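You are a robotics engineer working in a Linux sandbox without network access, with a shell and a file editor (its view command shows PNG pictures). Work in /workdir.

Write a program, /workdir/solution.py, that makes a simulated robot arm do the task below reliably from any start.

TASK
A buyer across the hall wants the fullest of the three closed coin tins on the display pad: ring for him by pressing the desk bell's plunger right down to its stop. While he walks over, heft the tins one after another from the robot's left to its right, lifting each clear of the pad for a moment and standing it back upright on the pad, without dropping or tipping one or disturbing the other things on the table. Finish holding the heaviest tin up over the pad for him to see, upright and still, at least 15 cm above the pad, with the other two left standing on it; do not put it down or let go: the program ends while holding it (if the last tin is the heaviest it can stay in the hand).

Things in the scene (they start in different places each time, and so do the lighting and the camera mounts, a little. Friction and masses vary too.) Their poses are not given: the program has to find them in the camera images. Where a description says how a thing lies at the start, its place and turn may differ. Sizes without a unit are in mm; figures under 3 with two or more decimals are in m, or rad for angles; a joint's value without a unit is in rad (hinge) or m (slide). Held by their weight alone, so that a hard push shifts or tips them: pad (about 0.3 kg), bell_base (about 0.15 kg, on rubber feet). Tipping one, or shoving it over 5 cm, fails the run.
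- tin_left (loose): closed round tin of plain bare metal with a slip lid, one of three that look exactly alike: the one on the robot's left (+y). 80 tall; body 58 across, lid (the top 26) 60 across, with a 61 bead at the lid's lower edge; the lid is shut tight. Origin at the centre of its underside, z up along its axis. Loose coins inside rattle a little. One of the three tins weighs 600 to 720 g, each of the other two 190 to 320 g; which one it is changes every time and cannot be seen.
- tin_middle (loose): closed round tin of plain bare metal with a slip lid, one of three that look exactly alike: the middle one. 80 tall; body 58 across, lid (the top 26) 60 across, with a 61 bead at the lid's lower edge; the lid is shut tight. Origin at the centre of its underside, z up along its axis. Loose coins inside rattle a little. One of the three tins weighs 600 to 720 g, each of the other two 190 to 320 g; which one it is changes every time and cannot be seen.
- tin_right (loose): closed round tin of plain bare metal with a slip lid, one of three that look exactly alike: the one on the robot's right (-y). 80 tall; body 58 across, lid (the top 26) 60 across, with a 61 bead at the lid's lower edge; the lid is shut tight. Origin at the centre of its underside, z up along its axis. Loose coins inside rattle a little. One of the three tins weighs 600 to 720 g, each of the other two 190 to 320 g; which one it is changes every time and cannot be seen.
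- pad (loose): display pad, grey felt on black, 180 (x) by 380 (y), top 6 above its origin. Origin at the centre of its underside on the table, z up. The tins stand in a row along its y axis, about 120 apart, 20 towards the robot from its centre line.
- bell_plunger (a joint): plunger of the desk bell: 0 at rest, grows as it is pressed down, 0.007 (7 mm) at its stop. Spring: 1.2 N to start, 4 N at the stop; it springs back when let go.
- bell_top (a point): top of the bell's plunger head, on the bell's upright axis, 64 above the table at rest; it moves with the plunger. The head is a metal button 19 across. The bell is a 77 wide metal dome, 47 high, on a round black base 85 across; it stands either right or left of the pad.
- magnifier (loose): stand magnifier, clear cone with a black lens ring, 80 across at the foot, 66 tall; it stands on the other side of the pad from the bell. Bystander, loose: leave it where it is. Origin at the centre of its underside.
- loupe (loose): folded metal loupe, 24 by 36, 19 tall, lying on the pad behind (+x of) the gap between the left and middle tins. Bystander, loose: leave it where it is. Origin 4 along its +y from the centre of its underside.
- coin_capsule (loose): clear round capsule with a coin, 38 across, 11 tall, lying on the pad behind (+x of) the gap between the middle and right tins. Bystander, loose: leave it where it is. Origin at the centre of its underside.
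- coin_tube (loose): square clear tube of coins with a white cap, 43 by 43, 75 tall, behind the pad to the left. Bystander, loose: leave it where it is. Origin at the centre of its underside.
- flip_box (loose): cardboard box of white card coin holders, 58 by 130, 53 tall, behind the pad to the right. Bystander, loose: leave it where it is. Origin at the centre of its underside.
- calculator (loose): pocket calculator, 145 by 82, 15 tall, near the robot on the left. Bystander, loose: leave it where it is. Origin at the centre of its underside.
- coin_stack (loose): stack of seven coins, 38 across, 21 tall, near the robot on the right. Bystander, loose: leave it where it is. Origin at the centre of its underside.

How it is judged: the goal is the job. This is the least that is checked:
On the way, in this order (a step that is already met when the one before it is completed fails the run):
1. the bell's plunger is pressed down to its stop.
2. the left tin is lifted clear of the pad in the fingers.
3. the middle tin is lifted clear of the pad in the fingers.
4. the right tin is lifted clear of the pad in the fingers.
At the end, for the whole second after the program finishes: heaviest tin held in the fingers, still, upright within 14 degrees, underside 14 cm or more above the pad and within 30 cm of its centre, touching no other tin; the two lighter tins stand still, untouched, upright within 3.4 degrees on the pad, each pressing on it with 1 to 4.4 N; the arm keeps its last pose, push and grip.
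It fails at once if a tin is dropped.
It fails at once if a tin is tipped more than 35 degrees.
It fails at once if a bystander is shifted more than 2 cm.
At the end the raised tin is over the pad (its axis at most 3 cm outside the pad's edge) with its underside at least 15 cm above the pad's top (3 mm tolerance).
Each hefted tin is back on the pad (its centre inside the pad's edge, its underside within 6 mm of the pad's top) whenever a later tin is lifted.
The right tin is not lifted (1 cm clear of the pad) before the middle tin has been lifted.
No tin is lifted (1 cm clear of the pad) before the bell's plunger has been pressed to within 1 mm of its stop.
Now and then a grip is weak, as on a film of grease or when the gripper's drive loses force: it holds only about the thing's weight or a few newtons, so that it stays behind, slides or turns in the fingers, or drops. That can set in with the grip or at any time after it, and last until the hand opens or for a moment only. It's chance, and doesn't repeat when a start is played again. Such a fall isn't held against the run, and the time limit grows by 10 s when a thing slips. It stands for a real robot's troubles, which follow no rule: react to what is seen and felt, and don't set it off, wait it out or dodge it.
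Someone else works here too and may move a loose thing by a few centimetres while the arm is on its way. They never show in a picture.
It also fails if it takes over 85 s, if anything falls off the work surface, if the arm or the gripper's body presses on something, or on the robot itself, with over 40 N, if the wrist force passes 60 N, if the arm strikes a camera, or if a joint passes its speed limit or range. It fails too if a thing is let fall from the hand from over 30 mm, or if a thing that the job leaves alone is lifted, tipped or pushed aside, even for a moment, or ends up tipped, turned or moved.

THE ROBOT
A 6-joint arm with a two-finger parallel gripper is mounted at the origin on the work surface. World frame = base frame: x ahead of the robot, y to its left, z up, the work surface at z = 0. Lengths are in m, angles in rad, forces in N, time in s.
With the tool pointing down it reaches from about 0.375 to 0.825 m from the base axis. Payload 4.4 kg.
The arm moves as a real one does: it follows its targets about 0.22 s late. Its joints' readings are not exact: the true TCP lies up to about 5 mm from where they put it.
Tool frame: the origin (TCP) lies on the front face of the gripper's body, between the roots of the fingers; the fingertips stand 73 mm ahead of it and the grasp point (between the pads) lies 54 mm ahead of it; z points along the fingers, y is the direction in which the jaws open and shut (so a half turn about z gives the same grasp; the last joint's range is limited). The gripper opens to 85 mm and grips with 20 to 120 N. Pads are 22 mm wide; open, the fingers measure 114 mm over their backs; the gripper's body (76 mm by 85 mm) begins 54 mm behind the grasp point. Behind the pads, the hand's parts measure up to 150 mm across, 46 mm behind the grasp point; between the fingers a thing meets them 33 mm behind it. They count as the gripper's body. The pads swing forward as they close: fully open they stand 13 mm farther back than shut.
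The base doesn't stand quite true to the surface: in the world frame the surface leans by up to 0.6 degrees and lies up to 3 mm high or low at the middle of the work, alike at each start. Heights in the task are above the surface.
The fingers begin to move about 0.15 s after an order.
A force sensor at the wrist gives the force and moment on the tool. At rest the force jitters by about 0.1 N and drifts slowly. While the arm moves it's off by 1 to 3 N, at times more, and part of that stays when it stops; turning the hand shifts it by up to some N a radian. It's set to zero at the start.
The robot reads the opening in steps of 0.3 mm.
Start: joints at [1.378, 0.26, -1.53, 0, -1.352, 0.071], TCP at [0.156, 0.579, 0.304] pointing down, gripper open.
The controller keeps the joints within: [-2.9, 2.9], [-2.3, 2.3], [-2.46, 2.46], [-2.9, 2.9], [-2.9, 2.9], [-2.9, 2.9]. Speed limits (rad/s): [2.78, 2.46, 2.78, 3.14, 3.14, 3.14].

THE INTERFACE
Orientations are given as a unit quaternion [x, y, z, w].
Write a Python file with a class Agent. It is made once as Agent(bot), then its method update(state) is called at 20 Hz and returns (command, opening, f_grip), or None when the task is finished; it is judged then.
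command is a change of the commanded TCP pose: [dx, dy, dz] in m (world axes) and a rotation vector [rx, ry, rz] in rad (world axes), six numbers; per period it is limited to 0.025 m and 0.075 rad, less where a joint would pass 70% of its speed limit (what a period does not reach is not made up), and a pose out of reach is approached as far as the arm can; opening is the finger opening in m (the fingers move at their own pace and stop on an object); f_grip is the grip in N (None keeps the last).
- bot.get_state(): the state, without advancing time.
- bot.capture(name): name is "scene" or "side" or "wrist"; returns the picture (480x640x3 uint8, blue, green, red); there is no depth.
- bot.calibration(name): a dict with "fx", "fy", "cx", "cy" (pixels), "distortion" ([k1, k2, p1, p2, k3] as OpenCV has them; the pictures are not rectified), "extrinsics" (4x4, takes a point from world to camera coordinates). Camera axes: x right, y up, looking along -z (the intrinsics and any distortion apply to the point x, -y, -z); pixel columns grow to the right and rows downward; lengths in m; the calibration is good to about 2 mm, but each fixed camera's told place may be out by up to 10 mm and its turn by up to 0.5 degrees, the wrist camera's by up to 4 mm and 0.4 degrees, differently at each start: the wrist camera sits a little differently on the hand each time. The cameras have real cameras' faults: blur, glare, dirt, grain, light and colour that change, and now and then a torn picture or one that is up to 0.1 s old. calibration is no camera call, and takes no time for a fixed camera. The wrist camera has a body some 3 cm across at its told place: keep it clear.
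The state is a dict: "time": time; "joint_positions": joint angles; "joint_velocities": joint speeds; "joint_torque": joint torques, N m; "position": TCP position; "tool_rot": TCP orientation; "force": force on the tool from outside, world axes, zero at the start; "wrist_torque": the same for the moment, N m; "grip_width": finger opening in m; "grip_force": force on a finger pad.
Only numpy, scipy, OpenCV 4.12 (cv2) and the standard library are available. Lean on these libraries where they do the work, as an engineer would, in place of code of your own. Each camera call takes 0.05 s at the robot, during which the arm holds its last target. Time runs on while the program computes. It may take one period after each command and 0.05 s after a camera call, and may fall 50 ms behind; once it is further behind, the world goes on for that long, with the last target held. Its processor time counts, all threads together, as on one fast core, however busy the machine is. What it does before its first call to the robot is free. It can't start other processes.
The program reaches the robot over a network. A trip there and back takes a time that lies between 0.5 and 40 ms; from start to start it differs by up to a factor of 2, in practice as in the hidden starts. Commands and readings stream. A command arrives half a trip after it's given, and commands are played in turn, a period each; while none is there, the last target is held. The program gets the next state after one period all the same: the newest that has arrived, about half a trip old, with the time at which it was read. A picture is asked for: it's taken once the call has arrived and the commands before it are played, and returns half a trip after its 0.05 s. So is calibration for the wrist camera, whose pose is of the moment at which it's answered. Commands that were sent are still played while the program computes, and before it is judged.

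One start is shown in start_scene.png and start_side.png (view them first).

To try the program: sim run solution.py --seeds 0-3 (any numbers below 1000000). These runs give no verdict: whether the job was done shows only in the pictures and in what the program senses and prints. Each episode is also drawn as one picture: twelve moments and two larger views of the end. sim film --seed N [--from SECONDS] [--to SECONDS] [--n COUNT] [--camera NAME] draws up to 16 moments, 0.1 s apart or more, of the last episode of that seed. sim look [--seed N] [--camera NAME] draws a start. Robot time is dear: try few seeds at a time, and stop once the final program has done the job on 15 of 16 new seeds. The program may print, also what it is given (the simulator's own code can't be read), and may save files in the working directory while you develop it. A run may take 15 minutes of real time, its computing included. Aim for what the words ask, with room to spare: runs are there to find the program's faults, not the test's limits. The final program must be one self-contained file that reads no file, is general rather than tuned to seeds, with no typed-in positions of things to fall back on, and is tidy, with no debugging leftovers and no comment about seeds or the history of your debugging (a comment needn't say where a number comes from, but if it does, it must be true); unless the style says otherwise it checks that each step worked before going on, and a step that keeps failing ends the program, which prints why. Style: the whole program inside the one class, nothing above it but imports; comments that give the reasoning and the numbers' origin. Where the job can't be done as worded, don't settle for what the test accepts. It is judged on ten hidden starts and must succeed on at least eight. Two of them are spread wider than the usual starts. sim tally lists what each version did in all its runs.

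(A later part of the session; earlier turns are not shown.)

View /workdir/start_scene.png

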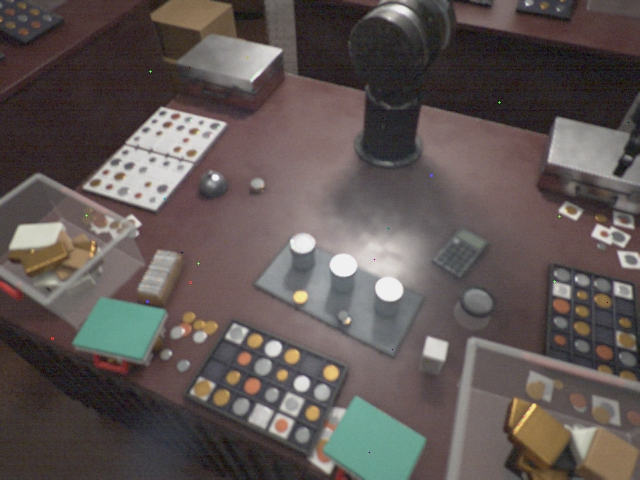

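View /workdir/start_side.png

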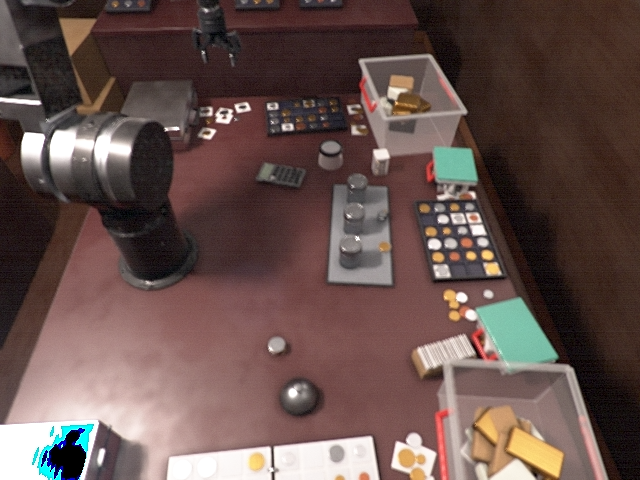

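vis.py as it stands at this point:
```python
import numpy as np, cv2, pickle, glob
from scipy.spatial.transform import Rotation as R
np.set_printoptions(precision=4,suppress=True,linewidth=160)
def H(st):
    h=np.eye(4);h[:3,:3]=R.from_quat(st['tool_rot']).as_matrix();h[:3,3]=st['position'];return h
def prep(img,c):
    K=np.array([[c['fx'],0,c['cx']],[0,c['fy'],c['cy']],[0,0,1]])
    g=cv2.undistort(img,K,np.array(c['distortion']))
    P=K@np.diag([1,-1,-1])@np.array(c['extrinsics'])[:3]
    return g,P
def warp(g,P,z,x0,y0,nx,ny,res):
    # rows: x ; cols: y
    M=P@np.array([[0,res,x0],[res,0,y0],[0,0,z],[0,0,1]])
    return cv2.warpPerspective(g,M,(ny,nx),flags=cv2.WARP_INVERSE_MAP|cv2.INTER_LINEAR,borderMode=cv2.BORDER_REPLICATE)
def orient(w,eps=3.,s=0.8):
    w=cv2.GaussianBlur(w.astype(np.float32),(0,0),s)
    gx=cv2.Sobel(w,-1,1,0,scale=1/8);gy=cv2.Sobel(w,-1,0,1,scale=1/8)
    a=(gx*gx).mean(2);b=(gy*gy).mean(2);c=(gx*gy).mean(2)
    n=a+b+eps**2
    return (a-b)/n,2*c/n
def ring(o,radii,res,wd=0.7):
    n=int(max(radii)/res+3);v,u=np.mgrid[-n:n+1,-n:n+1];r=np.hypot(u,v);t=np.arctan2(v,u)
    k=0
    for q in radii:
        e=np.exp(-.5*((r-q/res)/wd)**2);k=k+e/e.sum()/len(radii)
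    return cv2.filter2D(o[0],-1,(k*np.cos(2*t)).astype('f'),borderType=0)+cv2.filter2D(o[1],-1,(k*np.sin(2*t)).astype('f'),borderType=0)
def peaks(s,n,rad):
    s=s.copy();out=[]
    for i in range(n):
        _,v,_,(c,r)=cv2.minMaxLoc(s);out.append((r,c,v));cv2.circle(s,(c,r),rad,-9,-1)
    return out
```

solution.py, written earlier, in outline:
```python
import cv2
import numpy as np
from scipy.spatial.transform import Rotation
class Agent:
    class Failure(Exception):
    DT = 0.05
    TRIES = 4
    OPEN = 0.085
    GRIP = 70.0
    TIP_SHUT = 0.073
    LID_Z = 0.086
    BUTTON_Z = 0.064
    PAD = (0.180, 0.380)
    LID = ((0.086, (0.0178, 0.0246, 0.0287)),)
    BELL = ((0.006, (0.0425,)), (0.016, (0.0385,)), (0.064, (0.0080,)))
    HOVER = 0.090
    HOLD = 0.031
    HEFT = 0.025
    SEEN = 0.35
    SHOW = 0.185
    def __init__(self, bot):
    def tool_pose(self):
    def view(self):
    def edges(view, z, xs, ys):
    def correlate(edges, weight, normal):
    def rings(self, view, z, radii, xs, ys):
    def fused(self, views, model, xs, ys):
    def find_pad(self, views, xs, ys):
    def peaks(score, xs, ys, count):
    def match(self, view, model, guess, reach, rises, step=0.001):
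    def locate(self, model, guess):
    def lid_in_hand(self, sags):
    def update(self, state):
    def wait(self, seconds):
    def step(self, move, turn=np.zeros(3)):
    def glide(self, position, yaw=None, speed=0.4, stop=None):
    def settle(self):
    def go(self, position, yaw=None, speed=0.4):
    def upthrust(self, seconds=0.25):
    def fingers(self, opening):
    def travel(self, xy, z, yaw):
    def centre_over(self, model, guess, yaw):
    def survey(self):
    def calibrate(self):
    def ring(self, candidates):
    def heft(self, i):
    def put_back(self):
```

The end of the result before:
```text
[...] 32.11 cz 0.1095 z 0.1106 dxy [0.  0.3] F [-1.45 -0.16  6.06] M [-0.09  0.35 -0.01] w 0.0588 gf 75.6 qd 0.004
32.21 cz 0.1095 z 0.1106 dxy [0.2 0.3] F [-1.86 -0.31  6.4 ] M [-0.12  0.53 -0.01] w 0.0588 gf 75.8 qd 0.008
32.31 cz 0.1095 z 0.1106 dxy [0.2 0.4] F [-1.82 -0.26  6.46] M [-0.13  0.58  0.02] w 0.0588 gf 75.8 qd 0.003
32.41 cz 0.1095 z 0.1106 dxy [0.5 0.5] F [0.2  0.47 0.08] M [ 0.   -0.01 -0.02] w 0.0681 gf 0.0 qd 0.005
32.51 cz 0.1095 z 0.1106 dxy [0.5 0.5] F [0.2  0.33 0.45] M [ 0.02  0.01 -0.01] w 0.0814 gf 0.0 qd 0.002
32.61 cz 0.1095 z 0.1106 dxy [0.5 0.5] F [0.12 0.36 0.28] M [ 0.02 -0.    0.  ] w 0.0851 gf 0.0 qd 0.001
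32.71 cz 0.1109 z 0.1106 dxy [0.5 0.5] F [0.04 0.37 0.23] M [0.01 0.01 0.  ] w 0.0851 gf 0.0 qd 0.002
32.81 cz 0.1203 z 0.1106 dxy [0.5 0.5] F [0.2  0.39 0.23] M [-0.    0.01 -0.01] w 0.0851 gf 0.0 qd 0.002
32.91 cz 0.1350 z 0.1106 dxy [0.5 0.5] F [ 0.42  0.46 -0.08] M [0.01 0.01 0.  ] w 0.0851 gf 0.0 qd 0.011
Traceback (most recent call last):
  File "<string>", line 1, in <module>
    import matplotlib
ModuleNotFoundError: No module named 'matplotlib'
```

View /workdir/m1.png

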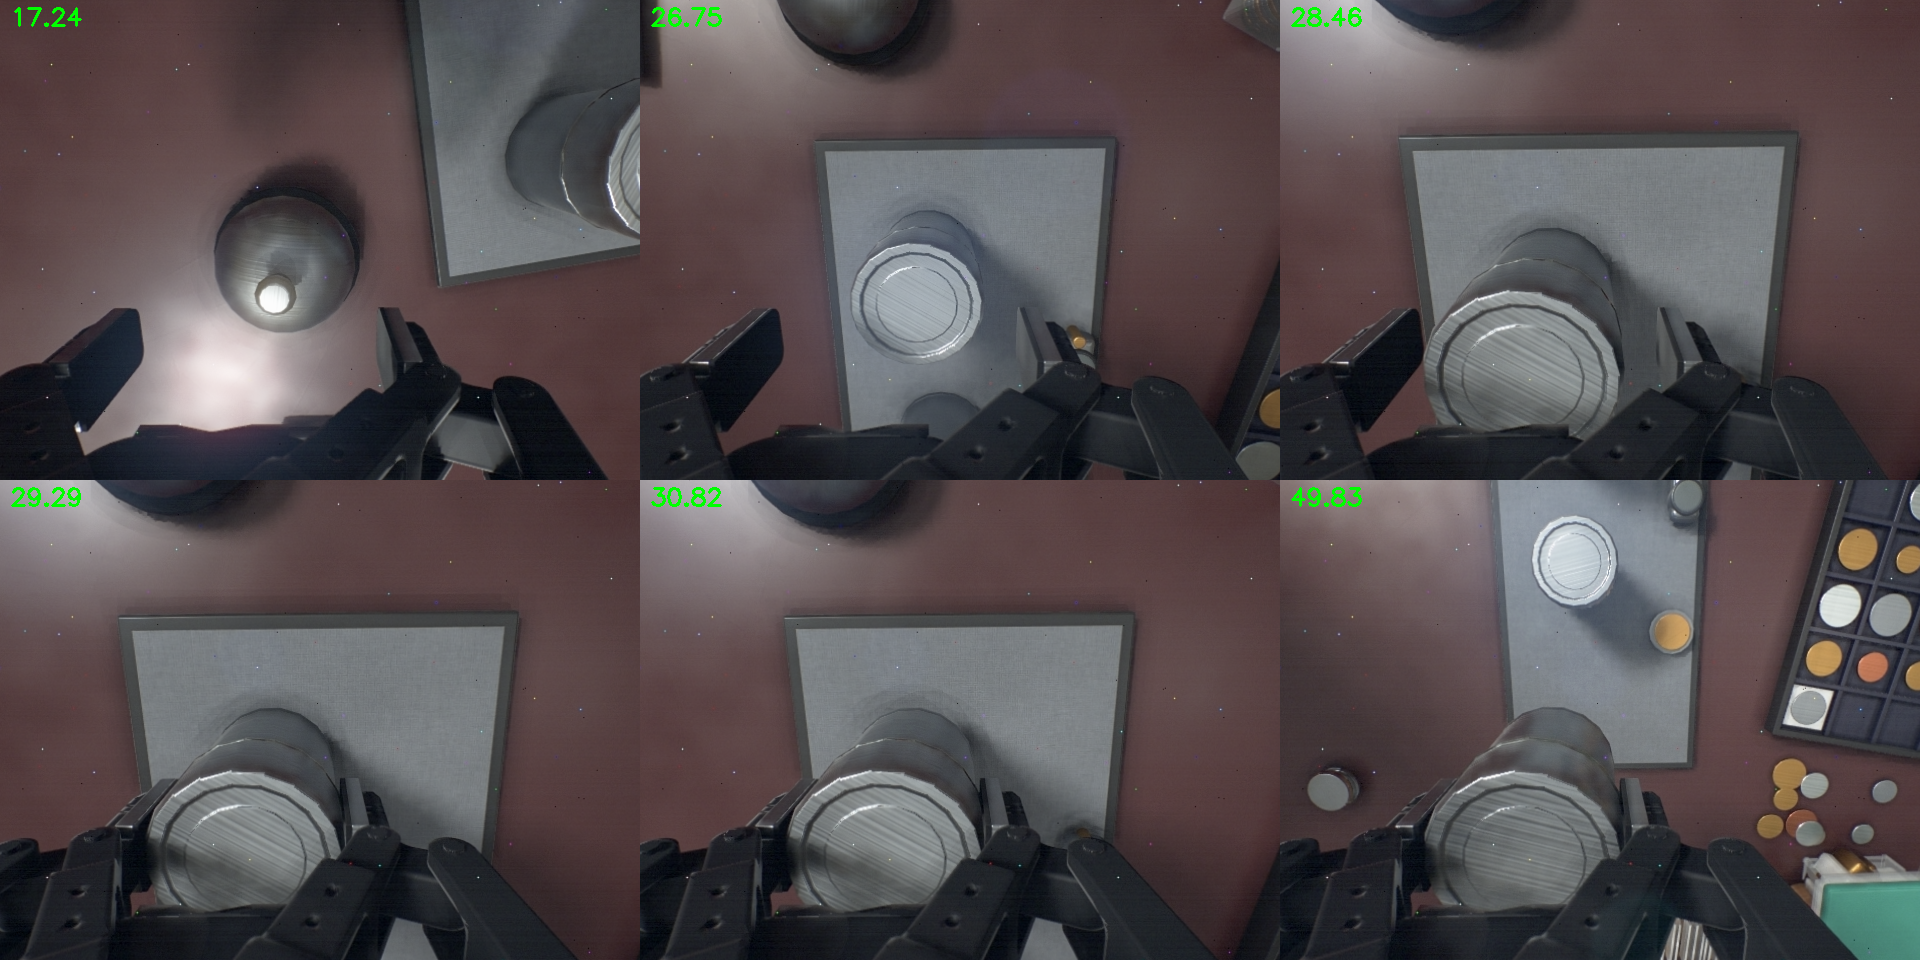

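```bash
cd /workdir; cat > t5.py <<'E'
from vis import *
from solution import Agent
class Bot:
    def __init__(s,sh): s.sh=sh
    def get_state(s): return s.sh[3]
    def calibration(s,n): return s.sh[2]
    def capture(s,n): return s.sh[1]
D=[pickle.load(open(f,'rb'))[0] for f in sorted(glob.glob('data/p1*'))]
a=Agent(Bot(D[0][6]))
def V(d,t): return min(d['views'],key=lambda v:abs(v[0]['time']-t))
r0=pickle.load(open('data/r_4281268339.pkl','rb'));r1=pickle.load(open('data/r_4267170596.pkl','rb'))
def prof(v,z,g,rr,reach=.003):
    return ' '.join('%.1f:%.2f'%(r*1e3,a.match(v,((z,(r,)),),g,reach,[-.0075],.0005)[0]) for r in rr)
for d,t,g in ((r0,23.59,(.4597,-.3143)),(r1,17.24,(.446,.258))):
    v=V(d,t)[1]
    print('button',prof(v,.064,g,np.arange(.005,.012,.0005)))
    for z in (.004,.010): print('base',z,prof(v,z,g,np.arange(.038,.046,.001)))
    for z in (.016,.024): print('dome',z,prof(v,z,g,np.arange(.034,.042,.001)))
for d,t,g in ((r1,26.75,(.5058,.1055)),(r1,35.62,(.5333,-.018)),(r0,40.26,(.4502,.0868))):
    v=V(d,t)[1]
    print('lid',prof(v,.086,g,np.arange(.016,.031,.0005),.001))
    print('bead',prof(v,.061,g,np.arange(.027,.033,.0005),.001))
    print('foot',prof(v,.006,g,np.arange(.026,.033,.0005),.001))
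T=[V(r0,t)[1][0] for t in (18.03,23.59,32.28,33.97,36.36,62.53)]
cv2.imwrite('m1.png',np.vstack([np.hstack(T[:3]),np.hstack(T[3:])]))
E
python3 t5.py
```

View /workdir/m1.png

```text
button 5.0:0.24 5.5:0.27 6.0:0.31 6.5:0.41 7.0:0.45 7.5:0.57 8.0:0.50 8.5:0.37 9.0:0.45 9.5:0.49 10.0:0.39 10.5:0.34 11.0:0.25 11.5:0.23
base 0.004 38.0:0.27 39.0:0.27 40.0:0.29 41.0:0.28 42.0:0.30 43.0:0.33 44.0:0.38 45.0:0.31
base 0.01 38.0:0.28 39.0:0.31 40.0:0.37 41.0:0.30 42.0:0.35 43.0:0.36 44.0:0.32 45.0:0.30
dome 0.016 34.0:0.15 35.0:0.25 36.0:0.28 37.0:0.28 38.0:0.33 39.0:0.39 40.0:0.44 41.0:0.40
dome 0.024 34.0:0.24 35.0:0.20 36.0:0.30 37.0:0.36 38.0:0.43 39.0:0.49 40.0:0.43 41.0:0.35
button 5.0:0.44 5.5:0.59 6.0:0.82 6.5:0.91 7.0:0.78 7.5:0.67 8.0:0.58 8.5:0.51 9.0:0.51 9.5:0.46 10.0:0.34 10.5:0.33 11.0:0.29 11.5:0.30
base 0.004 38.0:0.26 39.0:0.28 40.0:0.30 41.0:0.29 42.0:0.31 43.0:0.40 44.0:0.35 45.0:0.32
base 0.01 38.0:0.29 39.0:0.35 40.0:0.46 41.0:0.45 42.0:0.40 43.0:0.37 44.0:0.37 45.0:0.34
dome 0.016 34.0:0.15 35.0:0.18 36.0:0.27 37.0:0.30 38.0:0.36 39.0:0.50 40.0:0.64 41.0:0.42
dome 0.024 34.0:0.22 35.0:0.39 36.0:0.43 37.0:0.45 38.0:0.63 39.0:0.51 40.0:0.37 41.0:0.28
lid 16.0:0.30 16.5:0.43 17.0:0.67 17.5:0.61 18.0:0.59 18.5:0.60 19.0:0.45 19.5:0.34 20.0:0.26 20.5:0.17 21.0:0.15 21.5:0.24 22.0:0.34 22.5:0.45 23.0:0.70 23.5:0.78 24.0:0.70 24.5:0.72 25.0:0.73 25.5:0.73 26.0:0.50 26.5:0.47 27.0:0.43 27.5:0.47 28.0:0.58 28.5:0.71 29.0:0.71 29.5:0.60 30.0:0.42 30.5:0.32
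bead 27.0:0.27 27.5:0.26 28.0:0.25 28.5:0.28 29.0:0.30 29.5:0.30 30.0:0.31 30.5:0.31 31.0:0.29 31.5:0.29 32.0:0.28 32.5:0.24 33.0:0.22
foot 26.0:0.05 26.5:0.07 27.0:0.13 27.5:0.18 28.0:0.18 28.5:0.19 29.0:0.21 29.5:0.18 30.0:0.17 30.5:0.09 31.0:0.02 31.5:0.00 32.0:0.02 32.5:0.02 33.0:0.03
lid 16.0:0.34 16.5:0.53 17.0:0.71 17.5:0.66 18.0:0.69 18.5:0.70 19.0:0.50 19.5:0.35 20.0:0.25 20.5:0.14 21.0:0.16 21.5:0.29 22.0:0.39 22.5:0.59 23.0:0.79 23.5:0.81 24.0:0.80 24.5:0.80 25.0:0.82 25.5:0.71 26.0:0.47 26.5:0.45 27.0:0.48 27.5:0.57 28.0:0.83 28.5:0.88 29.0:0.71 29.5:0.51 30.0:0.42 30.5:0.33
bead 27.0:0.49 27.5:0.44 28.0:0.46 28.5:0.46 29.0:0.43 29.5:0.42 30.0:0.46 30.5:0.50 31.0:0.58 31.5:0.61 32.0:0.55 32.5:0.46 33.0:0.39
foot 26.0:0.18 26.5:0.20 27.0:0.25 27.5:0.27 28.0:0.28 28.5:0.27 29.0:0.28 29.5:0.28 30.0:0.25 30.5:0.20 31.0:0.15 31.5:0.14 32.0:0.14 32.5:0.16 33.0:0.15
lid 16.0:0.31 16.5:0.40 17.0:0.56 17.5:0.52 18.0:0.53 18.5:0.57 19.0:0.46 19.5:0.25 20.0:0.16 20.5:0.06 21.0:0.05 21.5:0.15 22.0:0.26 22.5:0.48 23.0:0.72 23.5:0.79 24.0:0.75 24.5:0.74 25.0:0.76 25.5:0.70 26.0:0.52 26.5:0.52 27.0:0.51 27.5:0.50 28.0:0.65 28.5:0.84 29.0:0.84 29.5:0.71 30.0:0.63 30.5:0.46
bead 27.0:0.40 27.5:0.42 28.0:0.40 28.5:0.39 29.0:0.40 29.5:0.44 30.0:0.43 30.5:0.48 31.0:0.49 31.5:0.48 32.0:0.40 32.5:0.34 33.0:0.30
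foot 26.0:0.18 26.5:0.20 27.0:0.23 27.5:0.28 28.0:0.29 28.5:0.29 29.0:0.29 29.5:0.29 30.0:0.24 30.5:0.20 31.0:0.15 31.5:0.13 32.0:0.13 32.5:0.13 33.0:0.12
```

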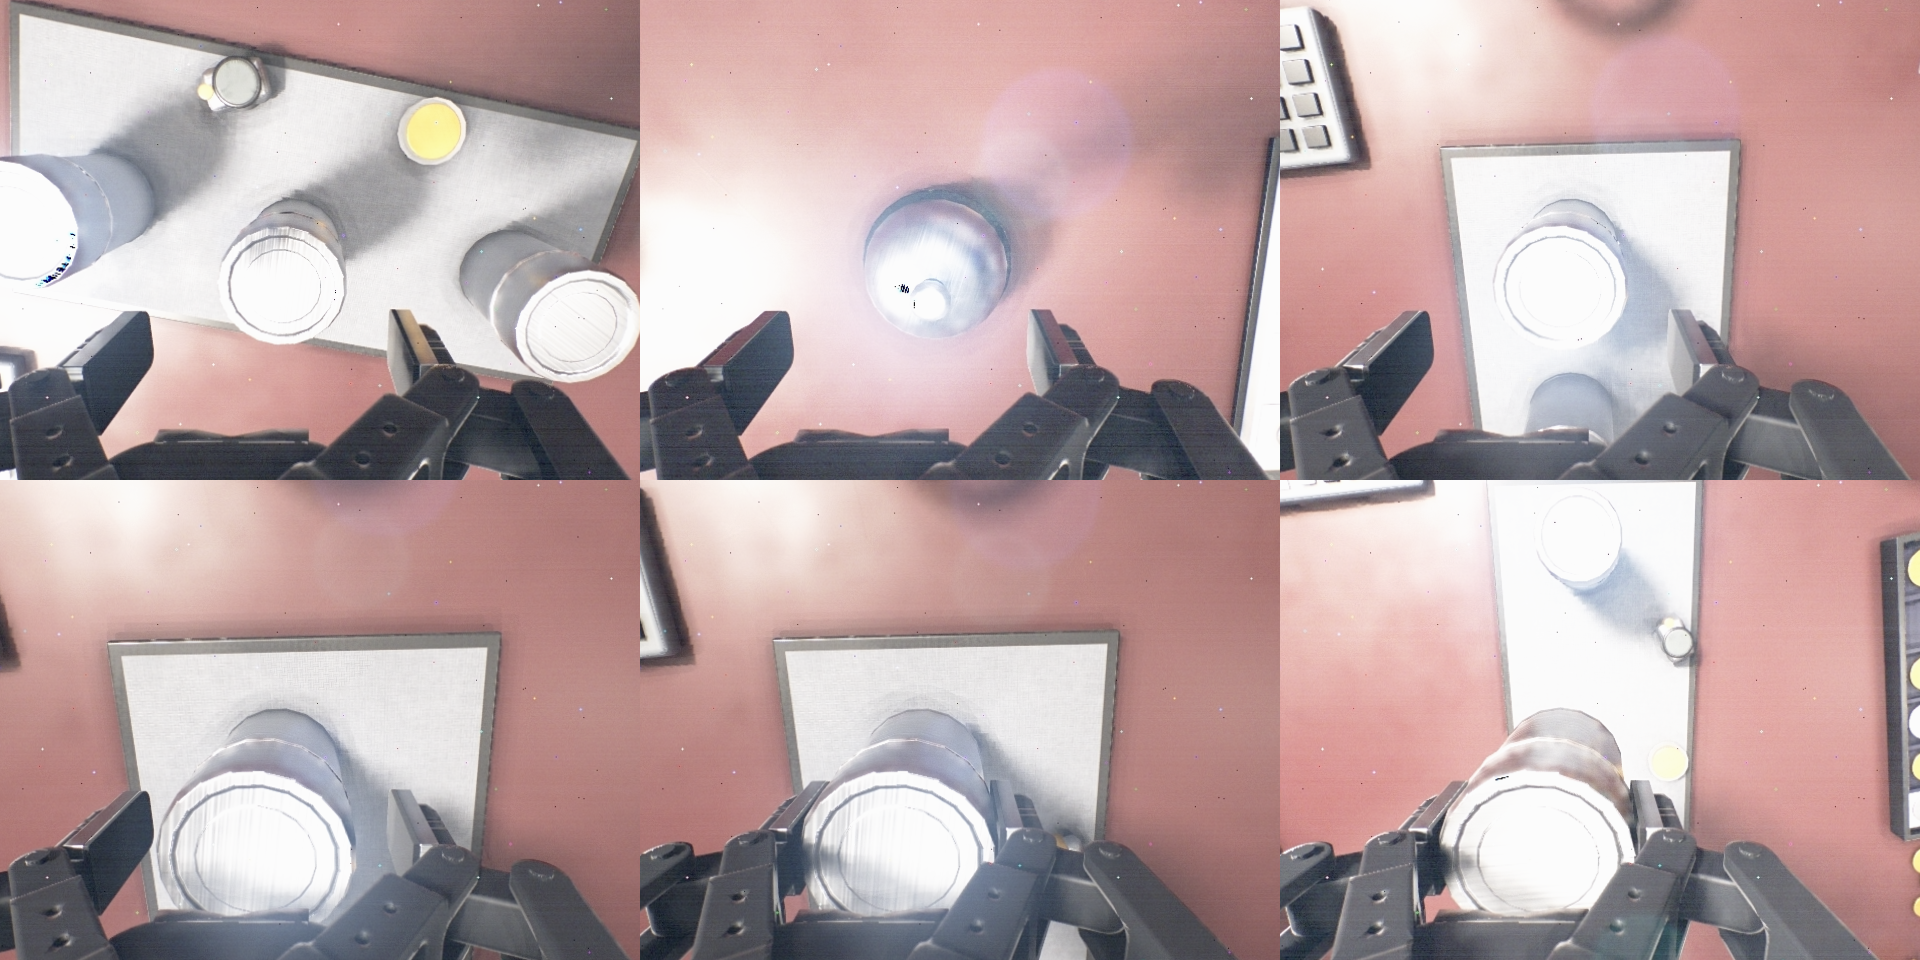

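```bash
cd /workdir; cat > t6.py <<'E'
exec(open('t5.py').read().split("for d,t,g in")[0])
bell={0:(.463,-.311),1:(.513,.37),2:(.549,-.343),3:(.447,.259),4:(.402,.422),5:(.454,.312)}
mag={0:(.514,.383),1:(.407,-.355),2:(.487,.366),3:(.5,-.393),4:(.516,-.378),5:(.456,-.312)}
M={'old':a.BELL,'new':((.006,(.043,)),(.022,(.0385,)),(.064,(.0065,.009))),'new2':((.006,(.043,)),(.022,(.0385,)),(.064,(.007,)),(.063,(.0095,)))}
LENS=((.066,(.036,.029)),)
rs=[-.0115,-.0075,-.0035]
for n,m in list(M.items())+[('lens',LENS)]:
    for nm,P in (('bell',bell),('mag',mag)):
        o=[]
        for k,p in P.items():
            v=Agent(Bot(D[k][14 if p[1]>0 else 12])).view()
            s,xy,r=a.match(v,m,p,.04,rs);b=a.match(v,m[2:] or m,xy,.002,[r],.0005)[0]
            o.append('%.2f/%.2f(%d)'%(s,b,r*1e3))
        print(n,nm,*o)
    print([a.match(V(d,t)[1],m,g,.04,rs) for d,t,g in ((r0,23.59,(.4597,-.3143)),(r1,17.24,(.446,.258)))])
xs=np.arange(.25,.8,.0015);ys=np.arange(-.62,.62,.0015)
L=(.086,(.0177,.0243,.0287))
for vs in [[v[1] for v in r0['views'][:4]],[v[1] for v in r1['views'][:4]]]+[[Agent(Bot(d[i])).view() for i in (6,8,10)] for d in D]:
  for n,m in (('lid',(L,)),('lid+',((.006,(.029,)),L,L)),('bell',M['new'])):
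    print(n,'  '.join('%.2f %s'%(v,p.round(2)) for v,p in a.peaks(a.fused(vs,m,xs,ys),xs,ys,5)))
print('empty',[a.match(V(r,t)[1],(L,),g,.04,rs)[0].__round__(2) for r,t,g in ((r0,32.28,(.5,.28)),(r0,18.03,(.52,.09)),(r1,26.75,(.5,.18)),(r1,17.24,(.446,.258)))])
E
python3 t6.py
```

```text
old bell 0.57/0.44(-7) 0.67/0.54(-7) 0.56/0.55(-3) 0.37/0.35(-11) 0.40/0.46(-11) 0.60/0.46(-7)
old mag 0.49/0.12(-7) 0.46/-0.03(-3) 0.43/0.12(-7) 0.47/0.12(-3) 0.39/0.03(-3) 0.53/0.19(-7)
[(0.47783157229423523, array([ 0.4597, -0.3143]), -0.0035), (0.5996270179748535, array([0.446, 0.258]), -0.0035)]
new bell 0.60/0.43(-3) 0.67/0.58(-11) 0.59/0.56(-7) 0.39/0.27(-7) 0.44/0.37(-7) 0.64/0.49(-7)
new mag 0.46/0.07(-11) 0.40/0.10(-11) 0.41/0.18(-11) 0.44/0.07(-11) 0.39/0.03(-3) 0.46/0.17(-11)
[(0.46012839674949646, array([ 0.4597, -0.3143]), -0.0035), (0.6271219849586487, array([0.446, 0.258]), -0.0075)]
new2 bell 0.56/0.46(-7) 0.67/0.61(-11) 0.58/0.61(-11) 0.36/0.29(-7) 0.48/0.36(-7) 0.64/0.50(-7)
new2 mag 0.36/0.15(-3) 0.31/0.12(-11) 0.35/0.19(-7) 0.36/0.08(-11) 0.29/0.02(-3) 0.39/0.17(-11)
[(0.44918933510780334, array([ 0.4607, -0.3143]), -0.0035), (0.6149405241012573, array([0.446, 0.258]), -0.0075)]
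lens bell 0.55/0.30(-3) 0.67/0.39(-3) 0.55/0.28(-3) 0.36/0.25(-7) 0.37/0.23(-3) 0.57/0.37(-3)
lens mag 0.70/0.61(-7) 0.69/0.65(-3) 0.74/0.68(-3) 0.61/0.51(-7) 0.65/0.57(-3) 0.71/0.63(-3)
[(0.3861895203590393, array([ 0.4757, -0.3173]), -0.0115), (0.37717297673225403, array([0.462, 0.249]), -0.0115)]
lid 0.45 [ 0.47 -0.3 ]  0.45 [ 0.43 -0.05]  0.39 [0.51 0.38]  0.37 [0.45 0.09]  0.32 [0.53 0.3 ]
lid+ 0.44 [ 0.47 -0.3 ]  0.42 [ 0.43 -0.04]  0.40 [0.45 0.09]  0.33 [0.48 0.2 ]  0.32 [0.53 0.35]
bell 0.66 [ 0.46 -0.32]  0.46 [0.51 0.4 ]  0.40 [0.34 0.32]  0.39 [0.54 0.35]  0.33 [ 0.68 -0.36]
lid 0.66 [0.5  0.11]  0.65 [ 0.54 -0.12]  0.59 [ 0.54 -0.  ]  0.40 [ 0.5  -0.39]  0.39 [0.66 0.28]
lid+ 0.59 [0.5  0.11]  0.59 [ 0.55 -0.12]  0.52 [ 0.53 -0.01]  0.37 [0.67 0.28]  0.35 [ 0.5  -0.38]
bell 0.66 [0.45 0.26]  0.40 [ 0.5 -0.4]  0.34 [ 0.68 -0.35]  0.29 [0.57 0.15]  0.29 [0.49 0.11]
lid 0.53 [ 0.43 -0.05]  0.38 [0.48 0.2 ]  0.35 [ 0.48 -0.3 ]  0.35 [0.45 0.09]  0.32 [0.55 0.28]
lid+ 0.50 [ 0.43 -0.05]  0.39 [ 0.46 -0.31]  0.38 [0.48 0.2 ]  0.36 [0.45 0.09]  0.29 [0.55 0.28]
bell 0.66 [ 0.47 -0.31]  0.36 [0.34 0.32]  0.32 [0.53 0.35]  0.29 [0.51 0.4 ]  0.29 [0.52 0.09]
lid 0.68 [ 0.56 -0.12]  0.68 [ 0.56 -0.23]  0.64 [0.55 0.01]  0.52 [ 0.42 -0.34]  0.35 [0.52 0.36]
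lid+ 0.66 [ 0.56 -0.12]  0.65 [ 0.56 -0.22]  0.62 [0.54 0.01]  0.44 [ 0.42 -0.34]  0.37 [0.52 0.37]
bell 0.47 [0.51 0.37]  0.41 [ 0.57 -0.12]  0.39 [ 0.4  -0.37]  0.36 [0.36 0.31]  0.35 [ 0.53 -0.01]
lid 0.65 [0.54 0.1 ]  0.64 [ 0.49 -0.14]  0.53 [ 0.51 -0.02]  0.36 [ 0.55 -0.33]  0.34 [ 0.51 -0.07]
lid+ 0.59 [0.54 0.1 ]  0.56 [ 0.49 -0.14]  0.48 [ 0.51 -0.02]  0.39 [ 0.56 -0.33]  0.31 [ 0.51 -0.08]
bell 0.57 [ 0.55 -0.35]  0.37 [0.38 0.28]  0.35 [0.48 0.38]  0.35 [0.53 0.1 ]  0.32 [ 0.49 -0.15]
lid 0.68 [0.5  0.11]  0.65 [ 0.54 -0.12]  0.65 [ 0.53 -0.01]  0.31 [0.66 0.28]  0.31 [ 0.5  -0.37]
lid+ 0.61 [ 0.53 -0.01]  0.60 [ 0.54 -0.12]  0.58 [0.5  0.11]  0.31 [ 0.61 -0.05]  0.30 [0.45 0.27]
bell 0.60 [0.44 0.26]  0.39 [0.49 0.11]  0.37 [0.3  0.21]  0.33 [ 0.55 -0.12]  0.33 [ 0.5 -0.4]
lid 0.61 [0.54 0.2 ]  0.60 [0.52 0.09]  0.59 [ 0.5  -0.02]  0.37 [ 0.57 -0.07]  0.32 [0.41 0.4 ]
lid+ 0.60 [0.54 0.2 ]  0.57 [0.52 0.09]  0.54 [ 0.5  -0.02]  0.38 [ 0.57 -0.07]  0.32 [ 0.57 -0.01]
bell 0.42 [0.4  0.42]  0.39 [0.52 0.1 ]  0.34 [0.36 0.3 ]  0.33 [ 0.52 -0.38]  0.32 [0.61 0.15]
lid 0.73 [0.56 0.02]  0.63 [ 0.55 -0.11]  0.62 [0.56 0.12]  0.40 [ 0.46 -0.3 ]  0.33 [0.46 0.3 ]
lid+ 0.62 [0.55 0.02]  0.58 [ 0.55 -0.11]  0.55 [0.56 0.12]  0.35 [ 0.46 -0.3 ]  0.32 [0.46 0.31]
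bell 0.68 [0.45 0.31]  0.41 [0.34 0.2 ]  0.39 [ 0.44 -0.32]  0.38 [0.56 0.13]  0.31 [ 0.56 -0.14]
empty [0.16, 0.25, 0.18, 0.4]
```

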